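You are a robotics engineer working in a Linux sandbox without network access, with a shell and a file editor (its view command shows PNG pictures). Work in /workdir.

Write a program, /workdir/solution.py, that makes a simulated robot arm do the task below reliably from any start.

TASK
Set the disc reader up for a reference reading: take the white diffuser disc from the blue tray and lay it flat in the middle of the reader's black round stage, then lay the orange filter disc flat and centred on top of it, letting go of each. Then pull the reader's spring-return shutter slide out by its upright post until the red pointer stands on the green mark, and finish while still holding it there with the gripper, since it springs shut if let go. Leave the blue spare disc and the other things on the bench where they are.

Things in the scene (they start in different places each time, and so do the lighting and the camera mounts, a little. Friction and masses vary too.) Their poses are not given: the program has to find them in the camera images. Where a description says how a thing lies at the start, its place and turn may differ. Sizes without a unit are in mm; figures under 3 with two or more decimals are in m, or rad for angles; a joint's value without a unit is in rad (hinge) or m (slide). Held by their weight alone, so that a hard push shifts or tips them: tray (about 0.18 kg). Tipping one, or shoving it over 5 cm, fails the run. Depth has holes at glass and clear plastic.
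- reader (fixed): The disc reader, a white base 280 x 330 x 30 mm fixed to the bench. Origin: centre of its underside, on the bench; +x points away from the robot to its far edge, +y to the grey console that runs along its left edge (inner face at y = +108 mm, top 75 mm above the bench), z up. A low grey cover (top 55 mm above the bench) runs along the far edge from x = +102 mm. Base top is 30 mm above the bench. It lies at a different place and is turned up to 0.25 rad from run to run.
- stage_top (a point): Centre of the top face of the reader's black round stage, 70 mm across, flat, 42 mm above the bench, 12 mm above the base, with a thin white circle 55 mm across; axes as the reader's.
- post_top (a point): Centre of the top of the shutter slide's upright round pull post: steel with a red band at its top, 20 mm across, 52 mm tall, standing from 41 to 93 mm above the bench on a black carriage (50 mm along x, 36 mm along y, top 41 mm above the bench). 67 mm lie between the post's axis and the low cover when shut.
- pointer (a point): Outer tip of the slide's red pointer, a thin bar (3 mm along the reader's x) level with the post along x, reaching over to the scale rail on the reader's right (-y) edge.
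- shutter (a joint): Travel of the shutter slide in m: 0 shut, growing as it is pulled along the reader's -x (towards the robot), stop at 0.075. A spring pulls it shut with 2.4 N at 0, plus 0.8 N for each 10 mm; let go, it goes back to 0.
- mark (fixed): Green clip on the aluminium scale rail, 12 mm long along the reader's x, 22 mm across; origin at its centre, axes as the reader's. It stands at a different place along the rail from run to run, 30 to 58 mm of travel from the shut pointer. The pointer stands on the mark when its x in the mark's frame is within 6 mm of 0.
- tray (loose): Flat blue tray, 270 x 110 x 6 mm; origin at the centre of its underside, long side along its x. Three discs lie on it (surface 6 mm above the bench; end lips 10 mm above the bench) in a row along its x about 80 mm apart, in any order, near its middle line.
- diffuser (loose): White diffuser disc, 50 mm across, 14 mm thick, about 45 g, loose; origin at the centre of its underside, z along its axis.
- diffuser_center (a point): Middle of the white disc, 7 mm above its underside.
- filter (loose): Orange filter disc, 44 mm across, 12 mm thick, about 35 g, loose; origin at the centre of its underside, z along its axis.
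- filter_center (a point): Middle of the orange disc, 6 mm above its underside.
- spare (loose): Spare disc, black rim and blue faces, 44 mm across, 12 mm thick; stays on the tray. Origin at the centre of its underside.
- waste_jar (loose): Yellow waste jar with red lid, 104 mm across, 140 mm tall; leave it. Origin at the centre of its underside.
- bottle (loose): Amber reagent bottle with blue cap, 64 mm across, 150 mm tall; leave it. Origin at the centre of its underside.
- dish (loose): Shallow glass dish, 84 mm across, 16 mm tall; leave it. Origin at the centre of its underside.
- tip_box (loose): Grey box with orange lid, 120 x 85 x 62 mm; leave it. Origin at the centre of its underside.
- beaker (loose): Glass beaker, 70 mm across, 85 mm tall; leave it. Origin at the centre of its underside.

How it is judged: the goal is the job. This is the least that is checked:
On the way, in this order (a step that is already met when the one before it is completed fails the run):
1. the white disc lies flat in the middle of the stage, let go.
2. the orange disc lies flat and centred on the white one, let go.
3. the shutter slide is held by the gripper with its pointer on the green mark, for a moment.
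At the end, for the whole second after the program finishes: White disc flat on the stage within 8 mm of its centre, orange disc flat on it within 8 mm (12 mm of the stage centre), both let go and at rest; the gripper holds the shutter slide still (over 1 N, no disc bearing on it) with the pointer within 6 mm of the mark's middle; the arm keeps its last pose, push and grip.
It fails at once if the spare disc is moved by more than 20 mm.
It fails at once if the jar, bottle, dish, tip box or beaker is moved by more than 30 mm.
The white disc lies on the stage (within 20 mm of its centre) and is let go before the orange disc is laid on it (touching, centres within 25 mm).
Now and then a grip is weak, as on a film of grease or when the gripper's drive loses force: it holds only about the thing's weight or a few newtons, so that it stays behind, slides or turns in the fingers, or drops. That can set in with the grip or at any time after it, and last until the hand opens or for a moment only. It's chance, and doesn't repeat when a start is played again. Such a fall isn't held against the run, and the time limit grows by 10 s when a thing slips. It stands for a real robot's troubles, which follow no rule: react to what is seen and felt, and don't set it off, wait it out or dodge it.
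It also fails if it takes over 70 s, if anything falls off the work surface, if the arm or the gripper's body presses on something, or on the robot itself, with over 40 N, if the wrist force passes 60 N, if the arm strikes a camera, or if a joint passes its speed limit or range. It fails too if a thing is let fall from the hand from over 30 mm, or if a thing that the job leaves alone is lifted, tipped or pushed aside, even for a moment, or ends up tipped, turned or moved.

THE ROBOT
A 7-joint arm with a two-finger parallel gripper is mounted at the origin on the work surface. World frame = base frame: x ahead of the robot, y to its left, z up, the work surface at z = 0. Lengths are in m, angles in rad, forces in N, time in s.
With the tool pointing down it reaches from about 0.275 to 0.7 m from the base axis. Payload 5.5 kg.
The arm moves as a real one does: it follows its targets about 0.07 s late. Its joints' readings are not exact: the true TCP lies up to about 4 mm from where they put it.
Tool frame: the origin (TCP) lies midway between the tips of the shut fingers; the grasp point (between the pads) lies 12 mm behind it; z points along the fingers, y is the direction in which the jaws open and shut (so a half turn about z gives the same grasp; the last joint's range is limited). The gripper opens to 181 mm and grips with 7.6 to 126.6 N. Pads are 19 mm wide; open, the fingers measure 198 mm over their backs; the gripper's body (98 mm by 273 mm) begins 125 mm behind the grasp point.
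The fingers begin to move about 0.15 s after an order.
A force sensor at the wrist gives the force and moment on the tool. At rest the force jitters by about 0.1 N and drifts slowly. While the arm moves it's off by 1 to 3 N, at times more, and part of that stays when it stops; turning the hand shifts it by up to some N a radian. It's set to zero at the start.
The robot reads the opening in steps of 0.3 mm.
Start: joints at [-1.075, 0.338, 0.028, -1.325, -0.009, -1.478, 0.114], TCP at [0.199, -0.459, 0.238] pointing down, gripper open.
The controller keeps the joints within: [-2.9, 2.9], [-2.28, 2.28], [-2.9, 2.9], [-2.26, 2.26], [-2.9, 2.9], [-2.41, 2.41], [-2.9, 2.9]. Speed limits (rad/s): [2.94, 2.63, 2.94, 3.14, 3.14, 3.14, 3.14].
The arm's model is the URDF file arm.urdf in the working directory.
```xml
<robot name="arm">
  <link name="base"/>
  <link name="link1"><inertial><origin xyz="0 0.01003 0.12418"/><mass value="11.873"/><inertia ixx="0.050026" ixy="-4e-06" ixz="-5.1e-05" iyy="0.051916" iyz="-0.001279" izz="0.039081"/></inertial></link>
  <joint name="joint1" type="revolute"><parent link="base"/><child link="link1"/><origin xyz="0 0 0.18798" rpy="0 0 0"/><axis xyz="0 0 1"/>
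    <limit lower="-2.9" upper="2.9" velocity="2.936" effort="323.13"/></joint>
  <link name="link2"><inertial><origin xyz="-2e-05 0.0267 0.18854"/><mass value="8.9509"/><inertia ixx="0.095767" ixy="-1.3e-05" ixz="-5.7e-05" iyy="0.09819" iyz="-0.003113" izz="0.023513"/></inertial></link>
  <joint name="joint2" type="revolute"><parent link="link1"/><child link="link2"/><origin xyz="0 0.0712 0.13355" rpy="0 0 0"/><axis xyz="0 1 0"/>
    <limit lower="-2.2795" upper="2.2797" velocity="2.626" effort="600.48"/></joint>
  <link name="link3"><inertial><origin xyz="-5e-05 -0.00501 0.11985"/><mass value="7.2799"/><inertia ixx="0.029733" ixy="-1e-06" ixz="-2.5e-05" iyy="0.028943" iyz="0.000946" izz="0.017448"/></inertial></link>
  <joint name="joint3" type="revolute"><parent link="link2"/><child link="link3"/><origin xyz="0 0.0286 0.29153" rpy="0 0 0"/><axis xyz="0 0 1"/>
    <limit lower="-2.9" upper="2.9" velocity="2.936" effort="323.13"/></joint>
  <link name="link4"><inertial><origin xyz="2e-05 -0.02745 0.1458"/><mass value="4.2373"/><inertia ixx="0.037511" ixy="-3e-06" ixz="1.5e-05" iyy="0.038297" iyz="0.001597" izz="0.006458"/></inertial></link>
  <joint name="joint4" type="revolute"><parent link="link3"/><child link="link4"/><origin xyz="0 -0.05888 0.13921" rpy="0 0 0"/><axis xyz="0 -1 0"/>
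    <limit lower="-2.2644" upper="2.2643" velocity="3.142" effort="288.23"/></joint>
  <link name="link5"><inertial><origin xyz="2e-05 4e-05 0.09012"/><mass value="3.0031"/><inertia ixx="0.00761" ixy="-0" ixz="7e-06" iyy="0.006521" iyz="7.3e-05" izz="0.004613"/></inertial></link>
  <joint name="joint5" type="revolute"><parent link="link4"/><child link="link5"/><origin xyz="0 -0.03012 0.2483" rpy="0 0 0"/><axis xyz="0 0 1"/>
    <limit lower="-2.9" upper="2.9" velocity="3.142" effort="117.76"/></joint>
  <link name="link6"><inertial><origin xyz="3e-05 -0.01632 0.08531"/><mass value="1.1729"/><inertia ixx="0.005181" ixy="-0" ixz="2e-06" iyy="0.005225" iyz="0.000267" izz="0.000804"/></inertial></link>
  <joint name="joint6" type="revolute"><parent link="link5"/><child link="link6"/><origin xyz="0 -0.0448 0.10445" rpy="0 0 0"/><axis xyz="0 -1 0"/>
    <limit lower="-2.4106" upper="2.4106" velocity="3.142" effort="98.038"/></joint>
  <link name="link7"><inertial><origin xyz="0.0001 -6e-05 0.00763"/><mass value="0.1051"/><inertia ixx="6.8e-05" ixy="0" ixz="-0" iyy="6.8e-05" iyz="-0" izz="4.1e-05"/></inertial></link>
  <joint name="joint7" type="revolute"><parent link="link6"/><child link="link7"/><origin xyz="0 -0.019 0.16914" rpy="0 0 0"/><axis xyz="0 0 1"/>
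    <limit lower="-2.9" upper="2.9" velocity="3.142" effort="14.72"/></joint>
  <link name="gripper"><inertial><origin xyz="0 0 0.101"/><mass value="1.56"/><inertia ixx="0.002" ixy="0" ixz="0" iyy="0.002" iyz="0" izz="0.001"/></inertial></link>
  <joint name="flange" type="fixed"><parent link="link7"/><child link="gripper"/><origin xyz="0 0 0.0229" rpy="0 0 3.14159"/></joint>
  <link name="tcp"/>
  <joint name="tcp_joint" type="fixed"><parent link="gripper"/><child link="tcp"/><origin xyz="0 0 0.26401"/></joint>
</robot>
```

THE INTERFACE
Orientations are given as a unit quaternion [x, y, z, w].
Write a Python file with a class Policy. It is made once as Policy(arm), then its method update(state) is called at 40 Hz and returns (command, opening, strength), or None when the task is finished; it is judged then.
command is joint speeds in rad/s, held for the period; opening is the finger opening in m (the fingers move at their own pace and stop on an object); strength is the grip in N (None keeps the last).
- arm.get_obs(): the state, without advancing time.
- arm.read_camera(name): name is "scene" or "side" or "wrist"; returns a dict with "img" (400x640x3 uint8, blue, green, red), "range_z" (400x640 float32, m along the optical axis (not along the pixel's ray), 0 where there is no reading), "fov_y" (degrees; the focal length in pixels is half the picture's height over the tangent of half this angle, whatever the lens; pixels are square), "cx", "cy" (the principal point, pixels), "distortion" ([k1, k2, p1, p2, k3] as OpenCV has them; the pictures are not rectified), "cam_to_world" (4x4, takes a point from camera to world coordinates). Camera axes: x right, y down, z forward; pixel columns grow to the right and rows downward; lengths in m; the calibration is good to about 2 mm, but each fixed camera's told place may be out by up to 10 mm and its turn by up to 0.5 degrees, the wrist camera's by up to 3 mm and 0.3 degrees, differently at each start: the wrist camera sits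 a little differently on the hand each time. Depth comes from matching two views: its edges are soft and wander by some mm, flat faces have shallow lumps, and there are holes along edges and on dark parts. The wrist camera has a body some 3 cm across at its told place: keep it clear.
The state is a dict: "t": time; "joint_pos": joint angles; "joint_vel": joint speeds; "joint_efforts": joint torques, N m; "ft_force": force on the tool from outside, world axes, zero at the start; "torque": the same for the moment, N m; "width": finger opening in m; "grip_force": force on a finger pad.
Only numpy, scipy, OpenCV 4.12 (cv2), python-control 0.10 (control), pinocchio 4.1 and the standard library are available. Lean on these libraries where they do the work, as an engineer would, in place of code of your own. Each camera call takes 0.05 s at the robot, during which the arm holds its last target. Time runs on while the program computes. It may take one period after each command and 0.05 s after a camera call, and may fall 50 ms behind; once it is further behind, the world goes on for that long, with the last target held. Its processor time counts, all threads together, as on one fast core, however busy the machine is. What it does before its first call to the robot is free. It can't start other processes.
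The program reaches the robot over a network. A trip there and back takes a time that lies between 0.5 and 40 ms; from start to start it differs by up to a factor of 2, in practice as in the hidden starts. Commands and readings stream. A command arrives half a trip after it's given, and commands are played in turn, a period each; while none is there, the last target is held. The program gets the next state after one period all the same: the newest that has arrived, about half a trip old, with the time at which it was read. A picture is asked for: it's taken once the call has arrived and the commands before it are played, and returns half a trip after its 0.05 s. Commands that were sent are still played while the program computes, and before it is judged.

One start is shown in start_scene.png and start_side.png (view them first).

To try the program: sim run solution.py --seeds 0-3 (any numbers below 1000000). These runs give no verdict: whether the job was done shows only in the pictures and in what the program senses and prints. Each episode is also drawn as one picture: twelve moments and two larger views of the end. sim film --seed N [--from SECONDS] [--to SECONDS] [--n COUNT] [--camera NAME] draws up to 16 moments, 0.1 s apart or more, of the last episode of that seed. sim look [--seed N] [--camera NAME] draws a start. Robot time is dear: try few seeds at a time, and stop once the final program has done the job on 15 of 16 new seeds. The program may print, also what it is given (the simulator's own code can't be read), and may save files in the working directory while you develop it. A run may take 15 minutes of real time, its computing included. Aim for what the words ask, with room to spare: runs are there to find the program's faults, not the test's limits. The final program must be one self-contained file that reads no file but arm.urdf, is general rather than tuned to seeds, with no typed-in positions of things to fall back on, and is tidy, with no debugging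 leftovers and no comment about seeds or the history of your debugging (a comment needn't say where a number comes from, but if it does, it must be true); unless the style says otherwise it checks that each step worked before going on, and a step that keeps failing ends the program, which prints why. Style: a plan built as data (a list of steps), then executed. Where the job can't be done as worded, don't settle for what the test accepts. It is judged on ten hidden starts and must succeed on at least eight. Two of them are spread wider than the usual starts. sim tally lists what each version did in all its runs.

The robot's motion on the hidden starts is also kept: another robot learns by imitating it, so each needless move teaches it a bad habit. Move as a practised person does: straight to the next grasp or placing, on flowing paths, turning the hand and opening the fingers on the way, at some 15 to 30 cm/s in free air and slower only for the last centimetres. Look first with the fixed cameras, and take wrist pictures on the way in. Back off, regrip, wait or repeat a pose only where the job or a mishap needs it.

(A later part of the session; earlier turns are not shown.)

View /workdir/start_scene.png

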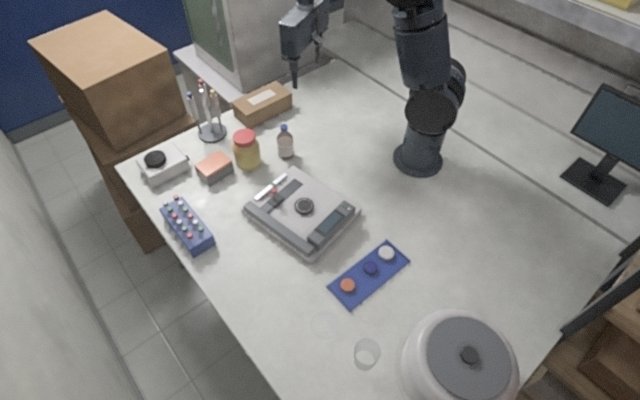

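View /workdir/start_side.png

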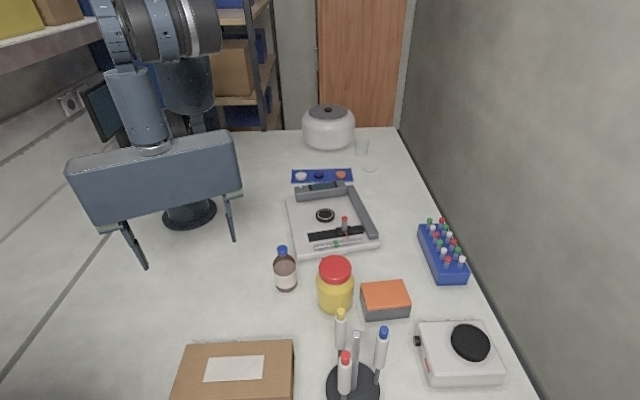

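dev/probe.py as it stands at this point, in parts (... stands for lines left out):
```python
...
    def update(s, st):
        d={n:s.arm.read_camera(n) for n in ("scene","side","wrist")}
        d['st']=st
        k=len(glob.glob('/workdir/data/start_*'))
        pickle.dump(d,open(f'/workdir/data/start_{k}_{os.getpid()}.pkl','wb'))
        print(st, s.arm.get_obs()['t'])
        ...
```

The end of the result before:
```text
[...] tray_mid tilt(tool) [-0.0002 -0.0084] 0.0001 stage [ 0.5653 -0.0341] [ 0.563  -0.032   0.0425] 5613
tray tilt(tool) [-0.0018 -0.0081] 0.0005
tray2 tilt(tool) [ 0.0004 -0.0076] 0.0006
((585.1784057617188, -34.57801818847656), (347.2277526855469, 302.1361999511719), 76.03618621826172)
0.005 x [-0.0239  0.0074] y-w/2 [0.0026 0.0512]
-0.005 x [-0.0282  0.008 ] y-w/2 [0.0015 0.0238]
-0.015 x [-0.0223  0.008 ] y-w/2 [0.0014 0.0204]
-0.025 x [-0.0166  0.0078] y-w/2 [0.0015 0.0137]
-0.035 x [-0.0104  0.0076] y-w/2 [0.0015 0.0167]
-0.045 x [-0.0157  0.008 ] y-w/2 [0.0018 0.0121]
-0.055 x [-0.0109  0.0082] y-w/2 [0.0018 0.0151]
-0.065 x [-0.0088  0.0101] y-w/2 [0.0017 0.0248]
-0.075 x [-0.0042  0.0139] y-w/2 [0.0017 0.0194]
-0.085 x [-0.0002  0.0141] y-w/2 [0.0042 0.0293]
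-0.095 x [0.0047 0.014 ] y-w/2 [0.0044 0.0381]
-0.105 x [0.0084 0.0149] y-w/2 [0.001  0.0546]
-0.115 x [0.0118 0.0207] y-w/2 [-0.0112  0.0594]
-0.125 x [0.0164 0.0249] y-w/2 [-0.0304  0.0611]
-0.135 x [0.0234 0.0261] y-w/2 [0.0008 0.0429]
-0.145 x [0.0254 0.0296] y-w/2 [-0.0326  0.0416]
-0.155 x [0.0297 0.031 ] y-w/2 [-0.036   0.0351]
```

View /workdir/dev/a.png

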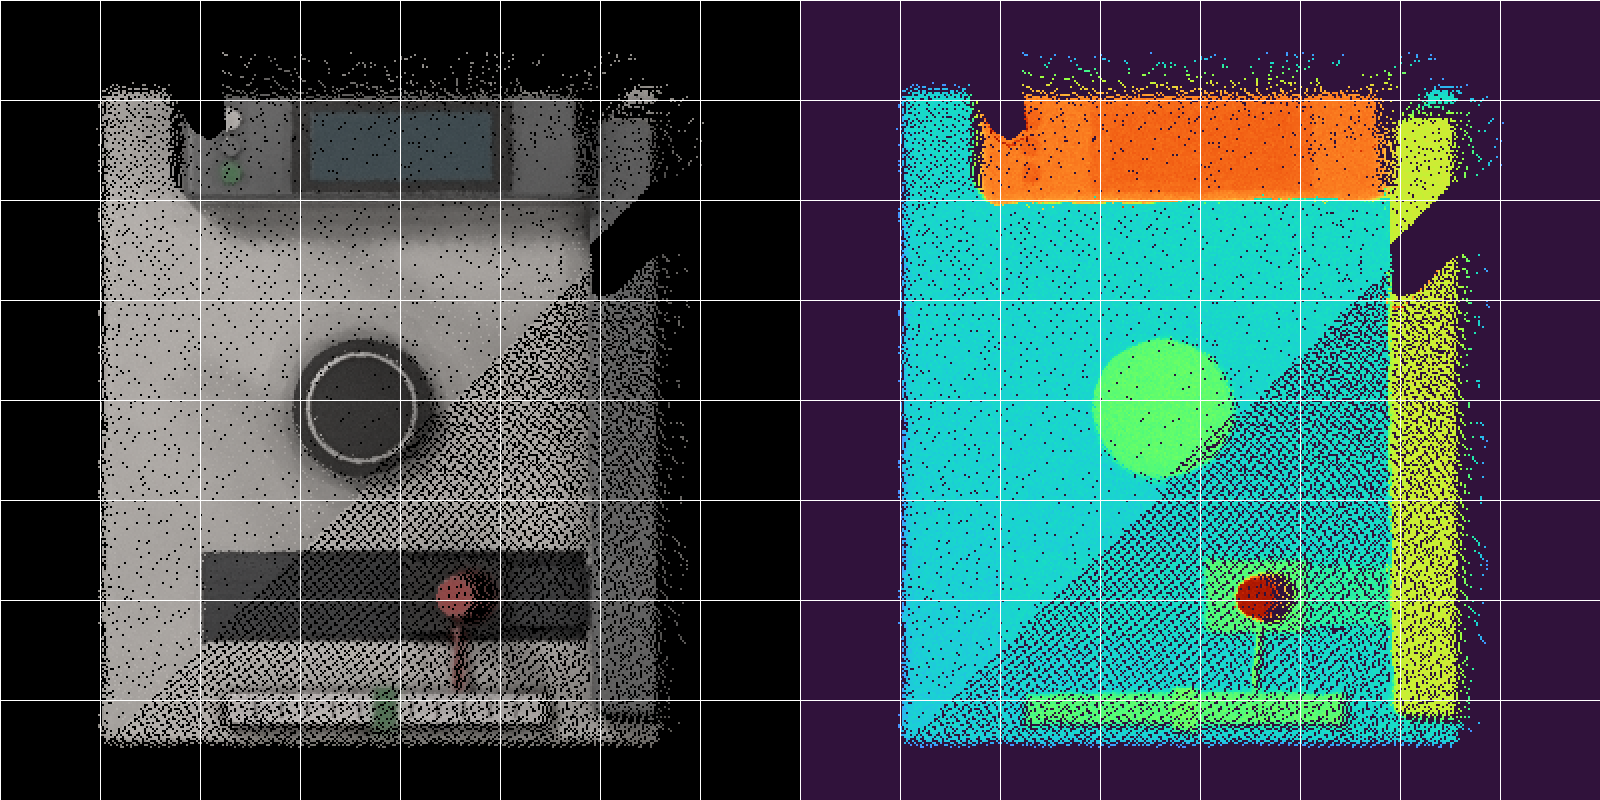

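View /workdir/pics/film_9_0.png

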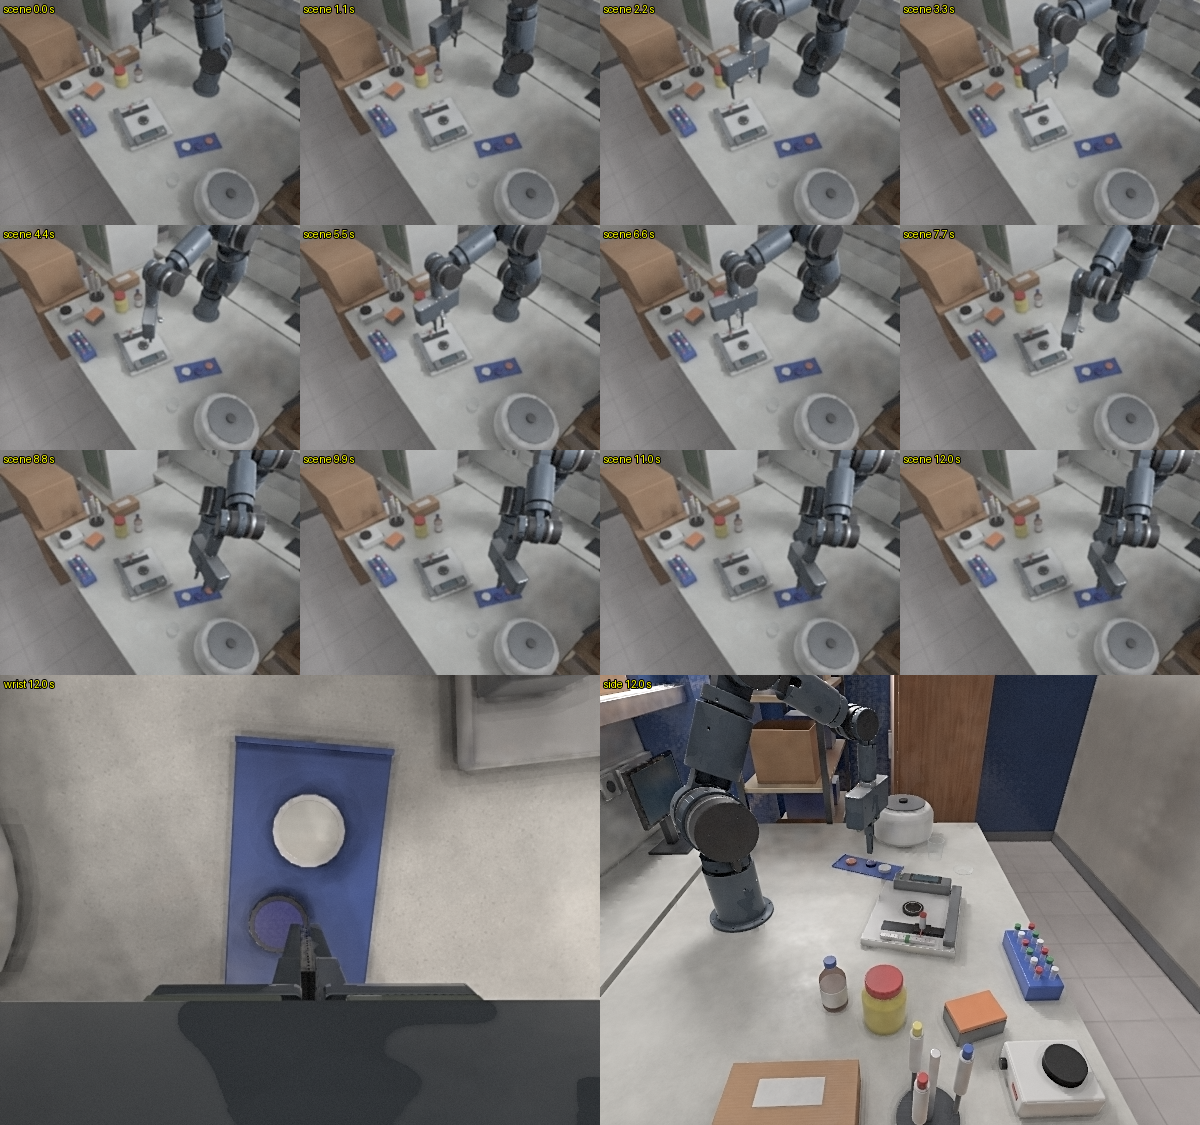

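```bash
cd /workdir; cat > solution.py <<'E'
"""Set the disc reader up: stack two discs on its stage, then hold its shutter on the mark.

The job is the list PLAN at the end of this file. Each step is a generator that yields one
command per control period and raises Retry when its own check fails. The scene camera gives
rough places and an obstacle map; a wrist picture on the way in refines each grasp or placing.
Lengths are in m, angles in rad, forces in N. The tool always points straight down, and its
`yaw` is the heading of its x axis, the side on which the wrist camera sits.
"""
from dataclasses import dataclass
from typing import Callable

import cv2
import numpy as np
import pinocchio as pin
from scipy.interpolate import BSpline
from scipy.optimize import least_squares

cv2.setNumThreads(1)

DT = 0.025
UP = np.array([0.0, 0.0, 1.0])

# The reader in its own frame. Blocks are (x from, x to, y from, y to, top): base, cover, console.
READER_BLOCKS = [(-0.140, 0.140, -0.165, 0.165, 0.030),
                 (0.102, 0.136, -0.150, 0.150, 0.055),
                 (-0.100, 0.100, 0.108, 0.158, 0.075)]
STAGE_TOP = np.array([-0.010, 0.005, 0.042])
POST_TOP = np.array([0.035, -0.090, 0.093])
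RAIL_TOP = np.array([0.0, -0.146, 0.041])
STAGE_RADIUS = 0.035
POST_RADIUS = 0.010
SHUTTER_STOP = 0.075

# Motion.
REACH = (0.28, 0.74)
CRUISE_SPEED = 0.28
PICTURE_SPEED = 0.12        # a picture holds the arm's target briefly, so it is taken when slow
ACCELERATION = 1.0
LANDING_DECELERATION = 0.25
TURN_SPEED = 1.5
LOOK_HEIGHT = 0.06          # above the goal, where the wrist picture is taken
BASE_KEEP_OUT = 0.40        # long moves bow outwards to this radius

# Grasping.
JAW_SLACK = 0.020           # opening beyond the thing's width
TIP_GAP = 0.0035            # between the fingertips and what the disc lies on
POST_GRIP_DEPTH = 0.027
DISC_GRIP = 20.0
POST_GRIP = 30.0
BUMP_FORCE = 12.0
TOUCH_FORCE = 5.0

# Checks.
DISC_TOLERANCE = 0.005
POINTER_TOLERANCE = 0.0025
FLAT_TILT = 0.10
MAX_RETRIES = 4


class Retry(Exception):
    """A step's check failed; the plan resumes at that step's `on_failure`."""


def turn(yaw):
    """Rotation about the vertical."""
    return pin.rpy.rpyToMatrix(0.0, 0.0, yaw)


def tool_rotation(yaw):
    return pin.rpy.rpyToMatrix(np.pi, 0.0, yaw)


def flat_distance(a, b):
    return np.hypot(a[..., 0] - b[..., 0], a[..., 1] - b[..., 1])


# ---------------------------------------------------------------------------- seeing

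def is_white(hue, saturation, value):
    return (saturation < 50) & (value > 0.62 * np.percentile(value[::8, ::8], 85))


def is_orange(hue, saturation, value):
    return (hue >= 4) & (hue <= 24) & (saturation > 65) & (value > 40)


def is_red(hue, saturation, value):
    return ((hue <= 7) | (hue >= 168)) & (saturation > 55) & (value > 30)


def is_green(hue, saturation, value):
    return (hue >= 42) & (hue <= 88) & (saturation > 35) & (value > 25)


@dataclass(frozen=True)
class Disc:
    name: str
    radius: float
    thickness: float
    colour: Callable


@dataclass
class Face:
    """A round top face."""
    centre: np.ndarray
    normal: np.ndarray

    @property
    def tilt(self):
        return np.arccos(np.clip(self.normal[2], -1.0, 1.0))


def fit_plane(points, tolerances):
    """(a, b, c) of z = a x + b y + c, dropping outliers at each tolerance in turn."""
    design = np.c_[points[:, :2], np.ones(len(points))]
    plane = np.linalg.lstsq(design, points[:, 2], rcond=None)[0]
    for tolerance in tolerances:
        error = np.abs(design @ plane - points[:, 2])
        keep = error <= max(tolerance, np.median(error))
        plane = np.linalg.lstsq(design[keep], points[keep, 2], rcond=None)[0]
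    return plane


def fit_circle(points, radius, search):
    """Centre of the circle of about this radius, within `search` of the origin, or None."""
    if len(points) < 20:
        return None
    points = points[::1 + len(points) // 200]
    steps = np.arange(-search, search + 1e-6, 0.002)
    centres = np.stack(np.meshgrid(steps, steps), -1).reshape(-1, 1, 2)
    votes = np.maximum(0.0, 0.003 - np.abs(flat_distance(centres, points) - radius)).sum(1)
    centre = centres[votes.argmax(), 0]
    rim = points[np.abs(flat_distance(points, centre) - radius) < 0.003]
    if len(rim) < 15:
        return None
    fit = least_squares(lambda c: np.r_[flat_distance(rim, c) - c[2], c[2] - radius] * 1e3,
                        np.r_[centre, radius], loss="soft_l1", f_scale=0.5).x
    spokes = rim - fit[:2]
    sectors = np.unique(np.floor(np.arctan2(spokes[:, 1], spokes[:, 0]) / (np.pi / 12)))
    return fit[:2] if len(sectors) >= 8 and abs(fit[2] - radius) < 0.004 else None


class View:
    """One picture as colours and world points; pixels without depth lie far below the bench."""

    def __init__(self, frame, rays, focal):
        depth = frame["range_z"]
        depth = np.where(depth > 0, depth, cv2.medianBlur(depth, 5))
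        self.pose = frame["cam_to_world"]
        self.rays, self.focal, self.depth = rays, focal, depth
        self.valid = depth > 0
        self.points = cv2.transform(rays * depth[..., None], self.pose[:3])
        self.points[~self.valid] = (0.0, 0.0, -1.0)
        self.hsv = cv2.split(cv2.cvtColor(cv2.blur(frame["img"], (3, 3)), cv2.COLOR_BGR2HSV))

    @property
    def z(self):
        return self.points[..., 2]

    def level(self):
        """Take a fixed camera's height and tilt errors out, by putting the bench at z = 0."""
        sample = self.points[::4, ::4].reshape(-1, 3)
        bench = (np.abs(sample[:, 2]) < 0.03) & (sample[:, 0] > 0.1)
        bench &= np.hypot(sample[:, 0], sample[:, 1]) < REACH[1]
        a, b, c = fit_plane(sample[bench], (0.01, 0.006, 0.004))
        self.points[..., 2] -= a * self.points[..., 0] + b * self.points[..., 1] + c

    def near(self, place, distance):
        return flat_distance(self.points, place.astype(np.float32)) < distance

    def on_level(self, mask, height):
        """Where the rays of the masked pixels meet a horizontal plane."""
        rays = self.rays[mask] @ self.pose[:3, :3].T
        return self.pose[:3, 3] + rays * ((height - self.pose[2, 3]) / rays[:, 2:])

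    def disc_blobs(self, disc, height):
        """Points of each raised patch of the disc's colour and size, seen from `height` above."""
        across = 2 * disc.radius * self.focal / height
        z = cv2.medianBlur(np.ascontiguousarray(self.z), 3)
        ground = cv2.morphologyEx(np.where(self.valid, z, np.float32(1.0)), cv2.MORPH_OPEN,
                                  np.ones((int(1.4 * across) | 1,) * 2, np.uint8))
        mask = (z - ground > 0.6 * disc.thickness) & disc.colour(*self.hsv) & self.valid
        mask = cv2.morphologyEx(mask.astype(np.uint8), cv2.MORPH_OPEN,
                                np.ones((max(3, int(0.3 * across) | 1),) * 2, np.uint8))
        count, labels, boxes, _ = cv2.connectedComponentsWithStats(mask)
        blobs = []
        for label in range(1, count):
            u, v, width, rows, area = boxes[label]
            if not 0.1 < area / across ** 2 < 2.5:
                continue
            window = np.s_[v:v + rows, u:u + width]
            points = self.points[window][labels[window] == label].astype(float)
            # A filled circle's standard deviation is half its radius.
            spread = 2 * np.sqrt(np.abs(np.linalg.eigvalsh(np.cov(points.T))[1:])) / disc.radius
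            if spread[0] > 0.5 and 0.7 < spread[1] < 1.3:
                blobs.append(points)
        return blobs

    def rim_centre(self, face, radius, search, step=0.005):
        """Refine a rough face by fitting a circle where the surface falls `step` below it."""
        above = self.points @ face.normal.astype(np.float32) - face.centre @ face.normal
        low = cv2.dilate((self.valid & (above < -step)).astype(np.uint8), np.ones((3, 3), np.uint8))
        offsets = self.points[(low > 0) & (above >= -step) & (above < 0.003)] - face.centre
        across = np.cross(face.normal, [1.0, 0.0, 0.0])
        across /= np.linalg.norm(across)
        axes = np.array([np.cross(across, face.normal), across])
        rim = offsets @ axes.T
        centre = fit_circle(rim[np.hypot(*rim.T) < radius + search], radius, search)
        return None if centre is None else Face(face.centre + centre @ axes, face.normal)

    def disc_face(self, disc, guess, search):
        """The disc's top face in a wrist picture, within `search` of the guess, or None."""
        blobs = self.disc_blobs(disc, self.pose[2, 3] - guess[2])
        for points in sorted(blobs, key=lambda p: np.linalg.norm(p.mean(0) - guess)):
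            x, y, _ = middle = points.mean(0)
            if np.linalg.norm(middle - guess) > search:
                break
            a, b, c = fit_plane(points[::3], (0.002, 0.001))
            normal = np.array([-a, -b, 1.0]) / np.sqrt(1 + a * a + b * b)
            face = self.rim_centre(Face(np.array([x, y, a * x + b * y + c]), normal),
                                   disc.radius, 0.014)
            if face:
                return face
        return None

    def round_top(self, guess, radius, search, colour=None):
        """Centre of a level round top near the guess in a wrist picture, or None."""
        mask = self.near(guess, radius + search) & (np.abs(self.z - guess[2]) < 0.007)
        if colour:
            mask &= colour(*self.hsv)
        if mask.sum() < 40:
            return None
        face = self.rim_centre(Face(np.r_[guess[:2], np.median(self.z[mask])], UP), radius, search)
        return face and face.centre


class Cameras:
    def __init__(self, arm):
        self.arm = arm
        self.lenses = {}

    def look(self, name):
        frame = self.arm.read_camera(name)
        if name not in self.lenses:
            self.lenses[name] = self.lens(frame)
        view = View(frame, *self.lenses[name])
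        if name != "wrist":
            view.level()
        return view

    @staticmethod
    def lens(frame):
        """Each pixel's ray at unit depth, and the focal length."""
        rows, columns = frame["range_z"].shape
        focal = rows / 2 / np.tan(np.radians(frame["fov_y"]) / 2)
        matrix = np.array([[focal, 0, frame["cx"]], [0, focal, frame["cy"]], [0, 0, 1]])
        pixels = np.dstack(np.meshgrid(np.arange(columns), np.arange(rows))).astype(np.float32)
        rays = cv2.undistortPoints(pixels.reshape(-1, 1, 2), matrix, np.array(frame["distortion"]))
        return np.dstack([rays.reshape(rows, columns, 2), np.ones((rows, columns), np.float32)]), focal


def spot_disc(view, disc):
    """Rough top centres of all things within reach that look like the disc."""
    distance = np.median(view.depth[view.valid & (np.abs(view.z) < 0.01)])
    places = [np.r_[p[:, :2].mean(0), np.percentile(p[:, 2], 65)]
              for p in view.disc_blobs(disc, distance)]
    return [p for p in places if p[0] > 0 and 0 < p[2] < 0.10 and REACH[0] < np.hypot(*p[:2]) < REACH[1]]


def blue_surround(view, place):
    """Share of the ring around a disc that has the tray's colour."""
    hue, saturation, _ = view.hsv
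    ring = view.near(place, 0.045) & ~view.near(place, 0.03)
    return np.mean((np.abs(hue[ring] - 115.0) < 15) & (saturation[ring] > 45))


class Reader:
    """The reader's pose."""

    def __init__(self, origin, yaw):
        self.origin, self.yaw = origin, yaw

    @property
    def axis(self):
        return turn(self.yaw)[:, 0]

    def world(self, point):
        return self.origin + turn(self.yaw) @ point

    def local(self, points):
        return (points - self.origin) @ turn(self.yaw)

    def anchor(self, point, seen_at):
        self.origin = seen_at - turn(self.yaw) @ point

    def along_rail(self, view, y_from, y_to):
        """Mask of the pixels at the rail's height in a strip that runs beside it."""
        mask = np.abs(view.z - self.world(RAIL_TOP)[2]) < 0.007
        x, y, _ = (self.local(view.points[mask]) - RAIL_TOP).T
        mask[mask] = (np.abs(x) < 0.09) & (y > y_from) & (y < y_to)
        return mask

    def rail_yaw(self, view):
        """The reader's yaw as the scale rail shows it, or None."""
        mask = self.along_rail(view, -0.018, 0.018).astype(np.uint8)
        mask = cv2.morphologyEx(mask, cv2.MORPH_OPEN, np.ones((7, 7), np.uint8))
        points = view.points[mask > 0][:, :2]
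        if len(points) < 500 or np.ptp(points @ self.axis[:2]) < 0.12:
            return None
        dx, dy = cv2.fitLine(points, cv2.DIST_L2, 0, 0.01, 0.01).ravel()[:2]
        return np.arctan(dy / dx)

    def coloured_part(self, view, colour, y_from, y_to):
        """Middle of the largest patch of a colour in a strip beside the rail, or None."""
        strip = self.along_rail(view, y_from, y_to)
        widened = cv2.dilate(strip.astype(np.uint8), np.ones((5, 5), np.uint8))
        count, labels, boxes, _ = cv2.connectedComponentsWithStats(widened & colour(*view.hsv))
        if count < 2 or boxes[1:, cv2.CC_STAT_AREA].max() < 20:
            return None
        patch = labels == 1 + boxes[1:, cv2.CC_STAT_AREA].argmax()
        return view.on_level(patch, np.percentile(view.z[patch], 75)).mean(0)

    def mark(self, view):
        return self.coloured_part(view, is_green, -0.018, 0.018)

    def pointer(self, view):
        return self.coloured_part(view, is_red, 0.005, 0.032)


class HeightMap:
    """Heights of what stands on the bench, from the scene camera. Indexed [x, y]."""
    CELL = 0.005
    CORNER = np.array([0.0, -0.75])
    SHAPE = (190, 300)
    CEILING = 0.21          # anything higher within reach is the arm itself

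    def __init__(self, view):
        roughness = cv2.morphologyEx(view.depth, cv2.MORPH_GRADIENT, np.ones((3, 3), np.uint8))
        points = view.points[view.valid & (roughness < 0.06) & (view.z < self.CEILING)]
        cells = np.round((points[:, :2] - self.CORNER) / self.CELL).astype(int)
        inside = ((cells >= 0) & (cells < self.SHAPE)).all(1)
        heights = np.zeros(self.SHAPE, np.float32)
        np.maximum.at(heights, tuple(cells[inside].T), points[inside, 2])
        self.heights = cv2.medianBlur(cv2.morphologyEx(heights, cv2.MORPH_CLOSE, np.ones((3, 3))), 3)
        self.places = np.moveaxis(np.indices(self.SHAPE), 0, -1) * self.CELL + self.CORNER
        self.floor = np.maximum(self.widened(0.05) + 0.02, self.widened(0.15) - 0.10)

    def widened(self, distance):
        size = 2 * round(distance / self.CELL) + 1
        return cv2.dilate(self.heights, cv2.getStructuringElement(cv2.MORPH_ELLIPSE, (size, size)))

    def safe_height(self, points):
        """Lowest height at which the fingertips may pass over these places, at any yaw."""
        cells = np.round((points[:, :2] - self.CORNER) / self.CELL).astype(int)
        return self.floor[tuple(np.clip(cells, 0, np.array(self.SHAPE) - 1).T)]

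    def set_height(self, place, radius, height):
        self.heights[flat_distance(self.places, place) < radius] = height

    def find_reader(self):
        """Match the reader's blocks to the map; None if nothing fits."""
        half = 46
        offsets = (np.moveaxis(np.indices((2 * half + 1,) * 2), 0, -1) - half) * self.CELL
        heights = np.minimum(self.heights, 0.08)

        def match(yaw):
            x, y = np.moveaxis(offsets @ turn(yaw)[:2, :2], -1, 0)
            model = np.zeros(x.shape, np.float32)
            for x0, x1, y0, y1, top in READER_BLOCKS:
                model[(x > x0) & (x < x1) & (y > y0) & (y < y1)] = top
            mask = ((np.abs(x) < 0.155) & (np.abs(y) < 0.18)).astype(np.float32)
            errors = cv2.matchTemplate(heights, model, cv2.TM_SQDIFF, mask=mask) / mask.sum()
            cell = np.unravel_index(errors.argmin(), errors.shape)
            return errors[cell], yaw, cell

        _, rough, _ = min(map(match, np.arange(-0.6, 0.61, 0.1)))
        error, yaw, (i, j) = min(map(match, rough + np.arange(-0.06, 0.061, 0.015)))
        return Reader(np.r_[self.places[i + half, j + half], 0.0], yaw) if error < 0.017 ** 2 else None

    def best_yaw(self, tip, radius, preferred):
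        """The yaw nearest the preferred one that leaves the hand room around a round thing."""
        distance = flat_distance(self.places, tip)
        close = (distance > radius + 0.009) & (distance < 0.19) & (self.heights > tip[2] + 0.002)
        close &= (distance < 0.10) | (self.heights > tip[2] + 0.10)
        offsets, rise = self.places[close] - tip[:2], self.heights[close] - tip[2]
        jaw = radius + JAW_SLACK / 2
        # Parts of the hand: half depth, y from, y to, height of the underside, room wanted.
        parts = [(0.010, radius, jaw + 0.010, 0.0, 0.015),
                 (0.015, radius, jaw + 0.030, 0.055, 0.015),
                 (0.049, 0.0, 0.137, 0.12, 0.030)]

        def cost(yaw):
            x, y = np.abs(offsets @ turn(yaw)[:2, :2]).T
            total = abs(yaw - preferred)
            for depth, y0, y1, underside, room in parts:
                gaps = np.hypot(np.maximum(x - depth, 0), np.maximum(np.maximum(y0 - y, y - y1), 0))
                gaps = gaps[rise > underside - 0.01]
                total += 8 * (1 - gaps.min(initial=room) / room) ** 2 + 0.2 * np.sum(gaps == 0)
            return total

        yaws = preferred + np.radians(np.arange(-180, 181, 6))
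        return min(yaws[np.abs(yaws - np.arctan2(tip[1], tip[0])) < 2.5], key=cost)


# ---------------------------------------------------------------------------- moving

def spline(controls, count=160):
    """Points along the quadratic B-spline that rounds the corners of a polyline."""
    degree = min(2, len(controls) - 1)
    knots = np.r_[[0.0] * degree, np.linspace(0, 1, len(controls) - degree + 1), [1.0] * degree]
    return BSpline(knots, np.array(controls), degree)(np.linspace(0, 1, count))


def schedule(path, yaws, start_speed, end_speed):
    """Rows of (x, y, z, yaw), one per period, along the path within the speed limits."""
    steps = np.diff(path, axis=0)
    lengths = np.maximum(np.linalg.norm(steps, axis=1), 1e-9)
    bends = np.linalg.norm(np.diff(steps / lengths[:, None], axis=0), axis=1) / lengths[1:]
    along = np.r_[0.0, np.cumsum(lengths)]
    limit = np.minimum(CRUISE_SPEED, TURN_SPEED / (np.abs(np.gradient(yaws, along)) + 1e-6))
    limit[1:-1] = np.minimum(limit[1:-1], np.sqrt(1.5 * ACCELERATION / (bends + 1e-6)))
    braking = ACCELERATION / 2 if end_speed else LANDING_DECELERATION
    squared = np.minimum(limit ** 2, end_speed ** 2 + 2 * braking * (along[-1] - along))
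    gain = 2 * ACCELERATION * along
    squared = np.minimum.accumulate((squared + gain)[::-1])[::-1] - gain
    squared = np.maximum(squared, start_speed ** 2 - 2 * gain)
    squared[0] = start_speed ** 2
    speeds = np.sqrt(np.maximum(np.minimum.accumulate(squared - gain) + gain, 0.0))
    times = np.r_[0.0, np.cumsum(2 * lengths / np.maximum(speeds[1:] + speeds[:-1], 1e-6))]
    ticks = np.linspace(0, times[-1], max(1, round(times[-1] / DT)) + 1)[1:]
    return np.column_stack([np.interp(ticks, times, column) for column in (*path.T, yaws)])


class Hand:
    """Moves the tool along smooth paths. A move may end at speed; the next flows on from it."""
    FREE_JOINTS = [0, 1, 3, 4, 5, 6]        # joint 3 stays put, which keeps the elbow up

    def __init__(self):
        self.model = pin.buildModelFromUrdf("arm.urdf")
        self.data = self.model.createData()
        self.tcp = self.model.getFrameId("tcp")
        self.state = self.joints = self.position = self.yaw = self.opening = None
        self.velocity = np.zeros(3)
        self.strength = DISC_GRIP

    def sense(self, state):
        self.state = state
        if self.joints is None:
            self.joints = np.array(state["joint_pos"])
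            pose = self.pose(self.joints)
            self.position = pose[:3, 3]
            self.yaw = np.arctan2(pose[1, 0], pose[0, 0])
            self.opening = state["width"]

    def pose(self, joints):
        pin.framesForwardKinematics(self.model, self.data, np.asarray(joints))
        return self.data.oMf[self.tcp].homogeneous

    @property
    def measured(self):
        return self.pose(self.state["joint_pos"])[:3, 3]

    @property
    def force(self):
        return np.array(self.state["ft_force"])

    def command(self, position, yaw):
        """The command that takes the arm's target to this pose in one period."""
        joints = self.joints.copy()
        for _ in range(3):
            pose = self.pose(joints)
            error = np.r_[position - pose[:3, 3], pin.log3(tool_rotation(yaw) @ pose[:3, :3].T)]
            jacobian = pin.computeFrameJacobian(self.model, self.data, joints, self.tcp,
                                                pin.LOCAL_WORLD_ALIGNED)[:, self.FREE_JOINTS]
            joints[self.FREE_JOINTS] += np.linalg.solve(
                jacobian.T @ jacobian + 1e-4 * np.eye(6), jacobian.T @ error)
        joints = np.clip(joints, self.model.lowerPositionLimit + 0.03,
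                         self.model.upperPositionLimit - 0.03)
        speeds = (joints - self.joints) / DT
        speeds /= max(1.0, np.max(np.abs(speeds) / (0.75 * self.model.velocityLimit)))
        self.joints = self.joints + speeds * DT
        self.velocity = (position - self.position) / DT
        self.position, self.yaw = np.array(position), yaw
        return speeds, self.opening, self.strength

    def wait(self, seconds, until=None):
        for _ in range(round(seconds / DT)):
            if until and until():
                return
            yield self.command(self.position, self.yaw)

    def follow(self, path, yaw=None, end_speed=0.0, until=None):
        """Follow the path, turning while it runs sideways. True if `until` cut it short."""
        yaws = np.full(len(path), self.yaw)
        if yaw is not None:
            effort = np.cumsum(np.r_[0.0, flat_distance(path[1:], path[:-1]) + 1e-4])
            share = effort / effort[-1]
            yaws += (yaw - self.yaw) * share ** 2 * (3 - 2 * share)
        for row in schedule(path, yaws, np.linalg.norm(self.velocity), end_speed):
            if until and until():
                return True
            yield self.command(row[:3], row[3])
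        if not end_speed:
            self.velocity = np.zeros(3)
        return False

    def brake(self):
        for share in np.arange(np.linalg.norm(self.velocity), 0, -2 * ACCELERATION * DT)[1:]:
            step = self.velocity / np.linalg.norm(self.velocity) * share * DT
            yield self.command(self.position + step, self.yaw)
        self.velocity = np.zeros(3)

    def straight(self, goal, **options):
        return (yield from self.follow(spline([self.position, goal]), **options))

    def rise(self, height, until=None):
        """Leave a thing straight upwards, still moving at the end."""
        return (yield from self.straight(self.position + height * UP, end_speed=PICTURE_SPEED,
                                         until=until))

    def approach(self, goal, yaw, obstacles, until=None):
        """Arc over the obstacles and come down towards the goal as far as the look height."""
        start = self.position
        span = flat_distance(start, goal)
        if span < 0.03:
            over = np.r_[goal[:2], max(goal[2] + LOOK_HEIGHT, start[2] + 0.005)]
            return (yield from self.follow(spline([start, np.r_[start[:2], over[2]], over]), yaw,
                                           until=until))
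        middle = (start + goal) / 2
        if span > BASE_KEEP_OUT:
            middle[:2] *= max(1.0, 1.1 * BASE_KEEP_OUT / np.hypot(*middle[:2]))
        lowest = max(goal[2] + LOOK_HEIGHT + 0.015, start[2] + 0.2 * self.velocity[2] if
                     self.velocity[2] > 0 else 0.0)
        for cruise in lowest + np.arange(0.0, 0.15, 0.01):
            controls = [start, np.r_[middle[:2], max(cruise, middle[2] + 0.04)],
                        np.r_[goal[:2], cruise], goal]
            if cruise > start[2]:
                controls[1:2] = [np.r_[start[:2], cruise], np.r_[middle[:2], cruise]]
            path = spline(controls)
            path = path[:np.flatnonzero(path[:, 2] >= goal[2] + LOOK_HEIGHT)[-1] + 1]
            between = path[(flat_distance(path, start) > 0.025) & (flat_distance(path, goal) > 0.025)]
            if np.all(between[:, 2] >= obstacles.safe_height(between)):
                break
        return (yield from self.follow(path, yaw, PICTURE_SPEED, until))

    def descend(self, goal, force_limit, yaw=None, until=None):
        """Curve onto the goal from above. True if a push on the hand or `until` stopped it."""
        drop = self.position[2] - goal[2]
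        controls = [self.position, goal + 0.5 * drop * UP, goal + 0.2 * drop * UP, goal]
        if self.velocity.any():
            controls.insert(1, self.position + self.velocity / np.linalg.norm(self.velocity) * 0.2 * drop)
        else:
            controls[1] = goal + 0.8 * drop * UP
        forces = []

        def stopped():
            forces.append(self.force[2])
            pushed = forces[-1] - np.median(forces) > force_limit and self.measured[2] < goal[2] + 0.03
            return pushed or bool(until and until())

        if (yield from self.follow(spline(controls), yaw, until=stopped)):
            yield self.command(np.r_[self.position[:2], self.measured[2]], self.yaw)
            self.velocity = np.zeros(3)
            return True
        return False

    def holds(self, radius):
        return abs(self.state["width"] - 2 * radius) < 0.006

    def grip(self, radius, strength):
        """Close on a round thing. True if it is between the pads and firmly held."""
        self.opening, self.strength = 0.0, strength
        yield from self.wait(1.0, lambda: self.state["grip_force"] > 0.7 * strength
                             or self.state["width"] < radius)
        return self.holds(radius) and self.state["grip_force"] > 0.5 * strength

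    def release(self, radius):
        self.opening = 2 * radius + JAW_SLACK
        yield from self.wait(1.0, lambda: self.state["width"] > self.opening - JAW_SLACK / 2)


# ---------------------------------------------------------------------------- the steps

class Job:
    """What is known about the bench, and the steps that act on it."""

    def __init__(self, arm, hand):
        self.cameras = Cameras(arm)
        self.hand = hand
        self.obstacles = self.reader = self.camera_to_tool = None
        self.tops = {}              # each disc's top face as last seen
        self.lost = set()           # discs that slipped and must be looked for
        self.seats = {}             # each stacked disc's top centre relative to the stage's
        self.jaw_middle = 0.0       # tool y at which the wrist camera sees a gripped thing
        self.mark = self.post = None

    def survey(self, *discs):
        """Find the reader and the discs with the fixed cameras."""
        yield from self.hand.wait(DT)
        scene = self.cameras.look("scene")
        wrist = self.cameras.look("wrist")
        self.camera_to_tool = np.linalg.inv(wrist.pose) @ self.hand.pose(self.hand.state["joint_pos"])
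        self.obstacles = HeightMap(scene)
        self.reader = self.obstacles.find_reader()
        if self.reader is None:
            raise Retry("the reader is not to be seen")
        for disc in discs:
            place = self.spot_on_tray(scene, disc)
            if place is None:
                place = self.spot_on_tray(self.cameras.look("side"), disc)
            if place is None:
                raise Retry(f"the {disc.name} is not to be seen on the tray")
            self.tops[disc] = Face(place, UP)

    @staticmethod
    def spot_on_tray(view, disc):
        places = [p for p in spot_disc(view, disc) if p[2] < 0.035 and blue_surround(view, p) > 0.3]
        return max(places, key=lambda p: view.hsv[2][view.near(p, 0.015)].mean(), default=None)

    def search(self, disc):
        """Find a disc that slipped: from where the hand is, then from higher up."""
        hand, last = self.hand, self.tops[disc].centre
        hand.opening = 2 * disc.radius + 3 * JAW_SLACK
        for height in (last[2] + LOOK_HEIGHT, 0.24):
            if hand.position[2] < height - 0.01:
                yield from hand.straight(np.r_[hand.position[:2], height])
            yield from hand.wait(0.8, lambda: hand.state["width"] > 2 * disc.radius + JAW_SLACK)
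            face = self.cameras.look("wrist").disc_face(disc, last, 0.4)
            for name in ("scene", "side"):
                if face is None:
                    places = spot_disc(self.cameras.look(name), disc)
                    face = Face(min(places, key=lambda p: flat_distance(p, last)), UP) if places else None
            if face:
                self.tops[disc] = face
                self.lost.discard(disc)
                return
        raise Retry(f"the {disc.name} is not to be found")

    def slipped(self, disc):
        """Stop, note where the disc left the hand, and send the plan back to picking it."""
        self.tops[disc] = Face(np.r_[self.hand.measured[:2], self.tops[disc].centre[2]], UP)
        self.lost.add(disc)
        yield from self.hand.brake()
        raise Retry(f"the {disc.name} slipped out of the fingers")

    def aim(self, point, yaw):
        """Where the TCP must go to bring a point seen by the wrist camera between the jaws."""
        return point - tool_rotation(yaw)[:, 1] * self.jaw_middle

    def grasp_of(self, disc):
        """The fingertips' place and yaw for the disc; a leaning one is taken by its level axis."""
        face = self.tops[disc]
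        tip = face.centre - face.normal * (disc.thickness - TIP_GAP)
        if face.tilt < 2 * FLAT_TILT:
            return tip, self.obstacles.best_yaw(tip, disc.radius, self.hand.yaw)
        slope, bearing = np.arctan2(face.normal[1], face.normal[0]), np.arctan2(tip[1], tip[0])
        return tip - TIP_GAP * UP, bearing + (slope - bearing + np.pi / 2) % np.pi - np.pi / 2

    def pick(self, disc):
        """Grip the disc across its rim and lift it."""
        hand = self.hand
        if disc in self.lost:
            yield from self.search(disc)
        self.seats.pop(disc, None)
        hand.opening = 2 * disc.radius + JAW_SLACK
        for _ in range(2):
            tip, yaw = self.grasp_of(disc)
            yield from hand.approach(tip, yaw, self.obstacles)
            expected = self.tops[disc]
            face = self.cameras.look("wrist").disc_face(disc, expected.centre, 0.04)
            if face is None:
                self.lost.add(disc)
                yield from hand.brake()
                raise Retry(f"the {disc.name} is not where it was seen")
            self.tops[disc] = face
            if face.tilt < expected.tilt + 2 * FLAT_TILT:
                break
            yield from hand.brake()
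        self.obstacles.set_height(expected.centre, disc.radius + 0.008, face.centre[2] - disc.thickness)
        bumped = yield from hand.descend(self.aim(tip + face.centre - expected.centre, yaw), BUMP_FORCE)
        if bumped or not (yield from hand.grip(disc.radius, DISC_GRIP)):
            yield from hand.release(disc.radius)
            self.lost.add(disc)
            raise Retry(f"no firm grip on the {disc.name}")
        if (yield from hand.rise(0.025, lambda: not hand.holds(disc.radius))):
            yield from self.slipped(disc)

    def find_stage(self, view):
        stage = view.round_top(self.reader.world(STAGE_TOP), STAGE_RADIUS, 0.028)
        if stage is not None:
            self.reader.anchor(STAGE_TOP, stage)
        return stage

    def seat(self, below):
        """Middle of the surface that a disc is to lie on."""
        return self.reader.world(STAGE_TOP) + (self.seats[below] if below else 0.0)

    def place(self, disc, below, face_shutter):
        """Carry the disc to the stage, or onto the disc `below`, set it down and let go."""
        hand = self.hand

        def dropped():
            return not hand.holds(disc.radius)

        tip = self.seat(below) + TIP_GAP * UP
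        yaw = self.obstacles.best_yaw(tip, STAGE_RADIUS, self.shutter_yaw() if face_shutter else hand.yaw)
        if (yield from hand.approach(tip, yaw, self.obstacles, dropped)):
            yield from self.slipped(disc)

        view = self.cameras.look("wrist")
        self.find_stage(view)
        tool = view.pose @ self.camera_to_tool
        expected = tool[:3, 3] + (disc.thickness - TIP_GAP) * UP
        held = view.disc_face(disc, expected, 0.02)
        if held:
            self.jaw_middle = (held.centre - tool[:3, 3]) @ tool[:3, 1]
        else:
            held = Face(expected + tool[:3, 1] * self.jaw_middle, UP)
        underside = held.centre - held.normal * disc.thickness - tool[:3, 3]
        underside = tool_rotation(yaw) @ tool[:3, :3].T @ underside
        low_edge = disc.radius * np.sin(held.tilt) if held.tilt > FLAT_TILT / 2 else 0.0
        goal = self.seat(below) - underside + low_edge * UP

        yield from hand.descend(goal, TOUCH_FORCE, until=dropped)
        if not dropped() and hand.position[2] > goal[2] + 0.015:
            yield from hand.descend(goal, BUMP_FORCE, until=dropped)
        yield from hand.release(disc.radius)
        self.tops[disc] = Face(self.seat(below) + disc.thickness * UP, UP)

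    def check_stack(self, disc, below):
        """See, on the way up, that the disc lies flat and centred."""
        hand = self.hand
        yield from hand.rise(0.04)
        view = self.cameras.look("wrist")
        stage = self.find_stage(view)
        face = view.disc_face(disc, self.tops[disc].centre, 0.05)
        if face is None or stage is None:
            self.lost.add(disc)
            yield from hand.brake()
            raise Retry(f"the {disc.name} is not to be seen on the stage")
        self.tops[disc] = face
        error = face.centre - self.seat(below) - disc.thickness * UP
        print(f"{disc.name}: {1e3 * np.hypot(*error[:2]):.1f} mm off centre, tilt {face.tilt:.3f} rad")
        if np.hypot(*error[:2]) > DISC_TOLERANCE or abs(error[2]) > 0.004 or face.tilt > FLAT_TILT:
            yield from hand.brake()
            raise Retry(f"the {disc.name} does not lie flat and centred")
        self.seats[disc] = face.centre - stage
        self.obstacles.set_height(face.centre, disc.radius, face.centre[2])

    def shutter_yaw(self):
        """Jaws along the slide, so that a pad bears the spring; camera over the scale."""
        return self.reader.yaw - np.pi / 2

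    def grip_post(self):
        """Find the post and the mark, and grip the post."""
        hand, reader = self.hand, self.reader
        hand.opening = 2 * POST_RADIUS + 1.5 * JAW_SLACK
        yield from hand.approach(reader.world(POST_TOP) - POST_GRIP_DEPTH * UP, self.shutter_yaw(),
                                 self.obstacles)
        view = self.cameras.look("wrist")
        self.post = view.round_top(reader.world(POST_TOP), POST_RADIUS, 0.02, is_red)
        if self.post is not None:
            reader.anchor(POST_TOP, self.post)
            rail_yaw = reader.rail_yaw(view)
            if rail_yaw is not None:
                reader.yaw = rail_yaw
                reader.anchor(POST_TOP, self.post)
            self.mark = reader.mark(view)
        if self.post is None or self.mark is None:
            yield from hand.brake()
            raise Retry("the post or the mark is not to be seen")
        # Gripping a little on the open side keeps the jaws from forcing the slide against its stop.
        yaw = self.shutter_yaw()
        tip = self.aim(self.post - POST_GRIP_DEPTH * UP - 0.001 * reader.axis, yaw)
        bumped = yield from hand.descend(tip, BUMP_FORCE, yaw)
        if bumped or not (yield from hand.grip(POST_RADIUS, POST_GRIP)):
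            yield from hand.release(POST_RADIUS)
            raise Retry("no firm grip on the post")

    def pull(self):
        """Pull the slide until the pointer is seen on the mark; else ease it shut and let go."""
        hand, reader = self.hand, self.reader
        shut = hand.position

        def slipping():
            return abs(hand.state["width"] - 2 * POST_RADIUS) > 0.003

        travel = (self.post - self.mark) @ reader.axis - 0.001
        for _ in range(3):
            goal = shut - np.clip(travel, 0.0, SHUTTER_STOP - 0.005) * reader.axis
            yield from hand.straight(goal, until=slipping)
            yield from hand.brake()
            yield from hand.wait(0.2)
            view = self.cameras.look("wrist")
            pointer, mark = reader.pointer(view), reader.mark(view)
            yield from hand.wait(DT)
            if slipping() or hand.state["grip_force"] < 0.5 * POST_GRIP or pointer is None:
                break
            error = (pointer - (self.mark if mark is None else mark)) @ reader.axis
            print(f"pointer: {1e3 * error:+.1f} mm from the mark")
            if abs(error) < POINTER_TOLERANCE:
                return
            travel += error
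        yield from hand.straight(shut)
        yield from hand.release(POST_RADIUS)
        raise Retry("the slide is not held on the mark")


# ---------------------------------------------------------------------------- the plan

@dataclass(frozen=True)
class Step:
    name: str
    action: Callable
    arguments: tuple
    on_failure: str


DIFFUSER = Disc("white disc", 0.025, 0.014, is_white)
FILTER = Disc("orange disc", 0.022, 0.012, is_orange)

PLAN = [
    Step("survey", Job.survey, (DIFFUSER, FILTER), on_failure="survey"),
    Step("pick white", Job.pick, (DIFFUSER,), on_failure="pick white"),
    Step("place white", Job.place, (DIFFUSER, None, False), on_failure="pick white"),
    Step("check white", Job.check_stack, (DIFFUSER, None), on_failure="pick white"),
    Step("pick orange", Job.pick, (FILTER,), on_failure="pick orange"),
    Step("place orange", Job.place, (FILTER, DIFFUSER, True), on_failure="pick orange"),
    Step("check orange", Job.check_stack, (FILTER, DIFFUSER), on_failure="pick orange"),
    Step("grip post", Job.grip_post, (), on_failure="grip post"),
    Step("pull slide", Job.pull, (), on_failure="grip post"),
]


class Policy:
    def __init__(self, arm):
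        self.hand = Hand()
        self.job = Job(arm, self.hand)
        self.commands = self.execute(PLAN)

    def update(self, state):
        self.hand.sense(state)
        return next(self.commands, None)

    def execute(self, plan):
        names = [step.name for step in plan]
        failures = dict.fromkeys(names, 0)
        index = 0
        while index < len(plan):
            step = plan[index]
            try:
                yield from step.action(self.job, *step.arguments)
                index += 1
            except Retry as reason:
                failures[step.name] += 1
                print(f"{self.hand.state['t']:.1f} s, {step.name}: {reason}")
                if failures[step.name] > MAX_RETRIES:
                    print(f"Giving up: '{step.name}' keeps failing.")
                    return
                index = names.index(step.on_failure)
        print(f"Done after {self.hand.state['t']:.1f} s.")
E
cat > dev/t1.py <<'E'
import sys,time; sys.path.insert(0,'/workdir')
from common import *
import solution as S
def V(c,lev=False):
    v=S.View(c,*S.Cameras.lens(c))
    if lev: v.level()
    return v
if __name__=='__main__':
  for f in sorted(glob.glob('data/start_*')):
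    x=pickle.load(open(f,'rb')); t=time.time(); v=V(x['scene'],1); t1=time.time(); H=S.HeightMap(v); t2=time.time(); r=H.find_reader(); t3=time.time()
    print(f,r.origin,round(r.yaw,3),np.diff([t,t1,t2,t3]))
    sv=V(x['side'],1)
    for dsc in(S.DIFFUSER,S.FILTER):
        t=time.time();p=S.Job.spot_on_tray(v,dsc);t1=time.time()
        print('  ',dsc.name,p,len(S.spot_disc(v,dsc)),S.Job.spot_on_tray(sv,dsc),len(S.spot_disc(sv,dsc)),end=' ')
        if p is not None:
            t2=time.time();print('yaw',np.degrees(H.best_yaw(p-[0,0,dsc.thickness-.0035],dsc.radius,-1.16)).round(),'%.3f %.3f'%(t1-t,time.time()-t2),[int(a[v.near(p,.012)].mean()) for a in v.hsv],end='')
        print()
  log,pics=pickle.load(open(glob.glob('data/p2_*')[0],'rb'))
  x=pickle.load(open(glob.glob('data/start_0*')[0],'rb'));r=S.HeightMap(V(x['scene'],1)).find_reader()
  for tag,c,*_ in pics[1:]:
    l=S.Cameras.lens(c);t=time.time();v=S.View(c,*l);t1=time.time()
    st=v.round_top(r.world(S.STAGE_TOP),.035,.028);t2=time.time()
    if st is not None: r.anchor(S.STAGE_TOP,st)
    po=v.round_top(r.world(S.POST_TOP),.01,.02,S.is_red); t3=time.time()
    print(tag,st,po,None if po is None else r.local(po),r.rail_yaw(v),r.mark(v),r.pointer(v));t4=time.time()
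    print('    ',v.disc_face(S.DIFFUSER,np.array([.5,.26,.02]),.3),np.diff([t,t1,t2,t3,t4,time.time()]))
E
python dev/t1.py
```

```text
data/start_0_914.pkl [ 0.565 -0.035  0.   ] -0.245 [0.0782 0.0569 0.1537]
   white disc [0.4672 0.2692 0.02  ] 2 None 0 yaw -6.0 0.043 0.009 [77, 3, 160]
   orange disc [0.3318 0.3282 0.0184] 1 None 1 yaw -66.0 0.025 0.009 [7, 97, 141]
data/start_1_918.pkl [ 0.57  -0.135  0.   ] 0.055 [0.062  0.0613 0.1584]
   white disc [0.3876 0.361  0.0205] 2 None 0 yaw -0.0 0.044 0.010 [21, 8, 181]
   orange disc [0.5524 0.3847 0.0189] 1 None 0 yaw -84.0 0.025 0.012 [8, 111, 191]
data/start_2_919.pkl [ 0.48 -0.07  0.  ] -0.2 [0.0488 0.0584 0.1543]
   white disc [0.4762 0.2609 0.0202] 3 None 0 yaw -66.0 0.049 0.008 [139, 2, 155]
   orange disc [0.5552 0.2142 0.0188] 1 None 2 yaw -66.0 0.022 0.008 [8, 114, 151]
data/start_3_916.pkl [0.485 0.045 0.   ] 0.215 [0.0467 0.0548 0.1467]
   white disc [0.4408 0.3545 0.0202] 3 [0.4428 0.3456 0.0231] 1 yaw -66.0 0.032 0.010 [26, 2, 199]
   orange disc [0.5319 0.3424 0.0201] 1 None 0 yaw -66.0 0.024 0.012 [8, 102, 194]
data/start_4_1425.pkl [ 0.635 -0.155  0.   ] -0.1 [0.0474 0.0533 0.1473]
   white disc [0.6096 0.305  0.022 ] 1 None 0 yaw -66.0 0.028 0.009 [45, 0, 185]
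   orange disc [0.464  0.3564 0.0204] 1 None 0 yaw -78.0 0.023 0.010 [8, 114, 167]
data/start_5_1432.pkl [ 0.65  -0.075  0.   ] -0.145 [0.0485 0.0634 0.1483]
   white disc [0.4142 0.3031 0.0185] 1 None 0 yaw -66.0 0.031 0.008 [30, 4, 162]
   orange disc [0.4944 0.2701 0.0167] 1 None 0 yaw -66.0 0.023 0.009 [8, 112, 158]
data/start_6_1429.pkl [ 0.535 -0.115  0.   ] -0.055 [0.0478 0.053  0.1471]
   white disc [0.3797 0.3774 0.0193] 2 None 1 yaw -42.0 0.032 0.009 [82, 2, 182]
   orange disc [0.5352 0.3561 0.0196] 1 None 0 yaw -66.0 0.024 0.011 [7, 94, 141]
data/start_7_1423.pkl [ 0.555 -0.015  0.   ] -0.2 [0.0487 0.055  0.1505]
   white disc [0.467  0.2743 0.0203] 3 [0.4672 0.2689 0.02  ] 2 yaw -66.0 0.051 0.008 [111, 1, 189]
   orange disc [0.5593 0.2548 0.0187] 3 None 0 yaw -66.0 0.027 0.008 [7, 88, 170]
high [ 0.568  -0.0336  0.0425] [ 0.5874 -0.137   0.093 ] [ 0.0339 -0.0906  0.0925] -0.24242242 [ 0.5407 -0.1825  0.0441] [ 0.5809 -0.1685  0.0438]
     None [0.0141 0.048  0.0162 0.0206 0.0098]
reader_mid [ 0.5675 -0.0334  0.0425] [ 0.5872 -0.1368  0.0933] [ 0.0342 -0.0905  0.0927] -0.24006969 [ 0.5403 -0.1825  0.0444] [ 0.5802 -0.1687  0.0436]
     None [0.0096 0.0208 0.0159 0.0199 0.0094]
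reader_mid [ 0.5662 -0.0339  0.0426] [ 0.5863 -0.137   0.0932] [ 0.0345 -0.0901  0.0926] -0.23532093 [ 0.5392 -0.1832  0.0441] [ 0.5793 -0.1694  0.0438]
     None [0.0133 0.017  0.0154 0.0204 0.0102]
reader [ 0.565  -0.0353  0.0426] [ 0.5857 -0.1377  0.0929] [ 0.035  -0.0893  0.0924] -0.23266679 [ 0.5383 -0.184   0.044 ] [ 0.5794 -0.161   0.0696]
     None [0.0081 0.0189 0.0152 0.0206 0.0109]
post [ 0.5668 -0.034   0.0423] [ 0.5869 -0.1371  0.0932] [ 0.0345 -0.0902  0.0929] -0.24451792 [ 0.54   -0.1831  0.0443] [ 0.5798 -0.1685  0.0446]
     None [0.0098 0.0186 0.0151 0.0197 0.0105]
tray_mid [ 0.5666 -0.0336  0.0427] [ 0.5866 -0.1367  0.0934] [ 0.0344 -0.0901  0.0927] -0.2434136 [ 0.5394 -0.1826  0.0444] [ 0.5791 -0.1697  0.0446]
     None [0.0102 0.0197 0.0167 0.0213 0.0105]
tray_mid [ 0.5656 -0.0336  0.0426] None None None None None
     None [0.0097 0.0197 0.0057 0.0148 0.0114]
tray None None None None None None
     Face(centre=array([0.4747, 0.2654, 0.0204]), normal=array([-0.0061, -0.0032,  1.    ])) [0.0112 0.0054 0.0055 0.013  0.0241]
tray2 None None None None None None
     Face(centre=array([0.4744, 0.2649, 0.0205]), normal=array([-0.0102, -0.0089,  0.9999])) [0.0087 0.0055 0.0056 0.0129 0.0241]
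```

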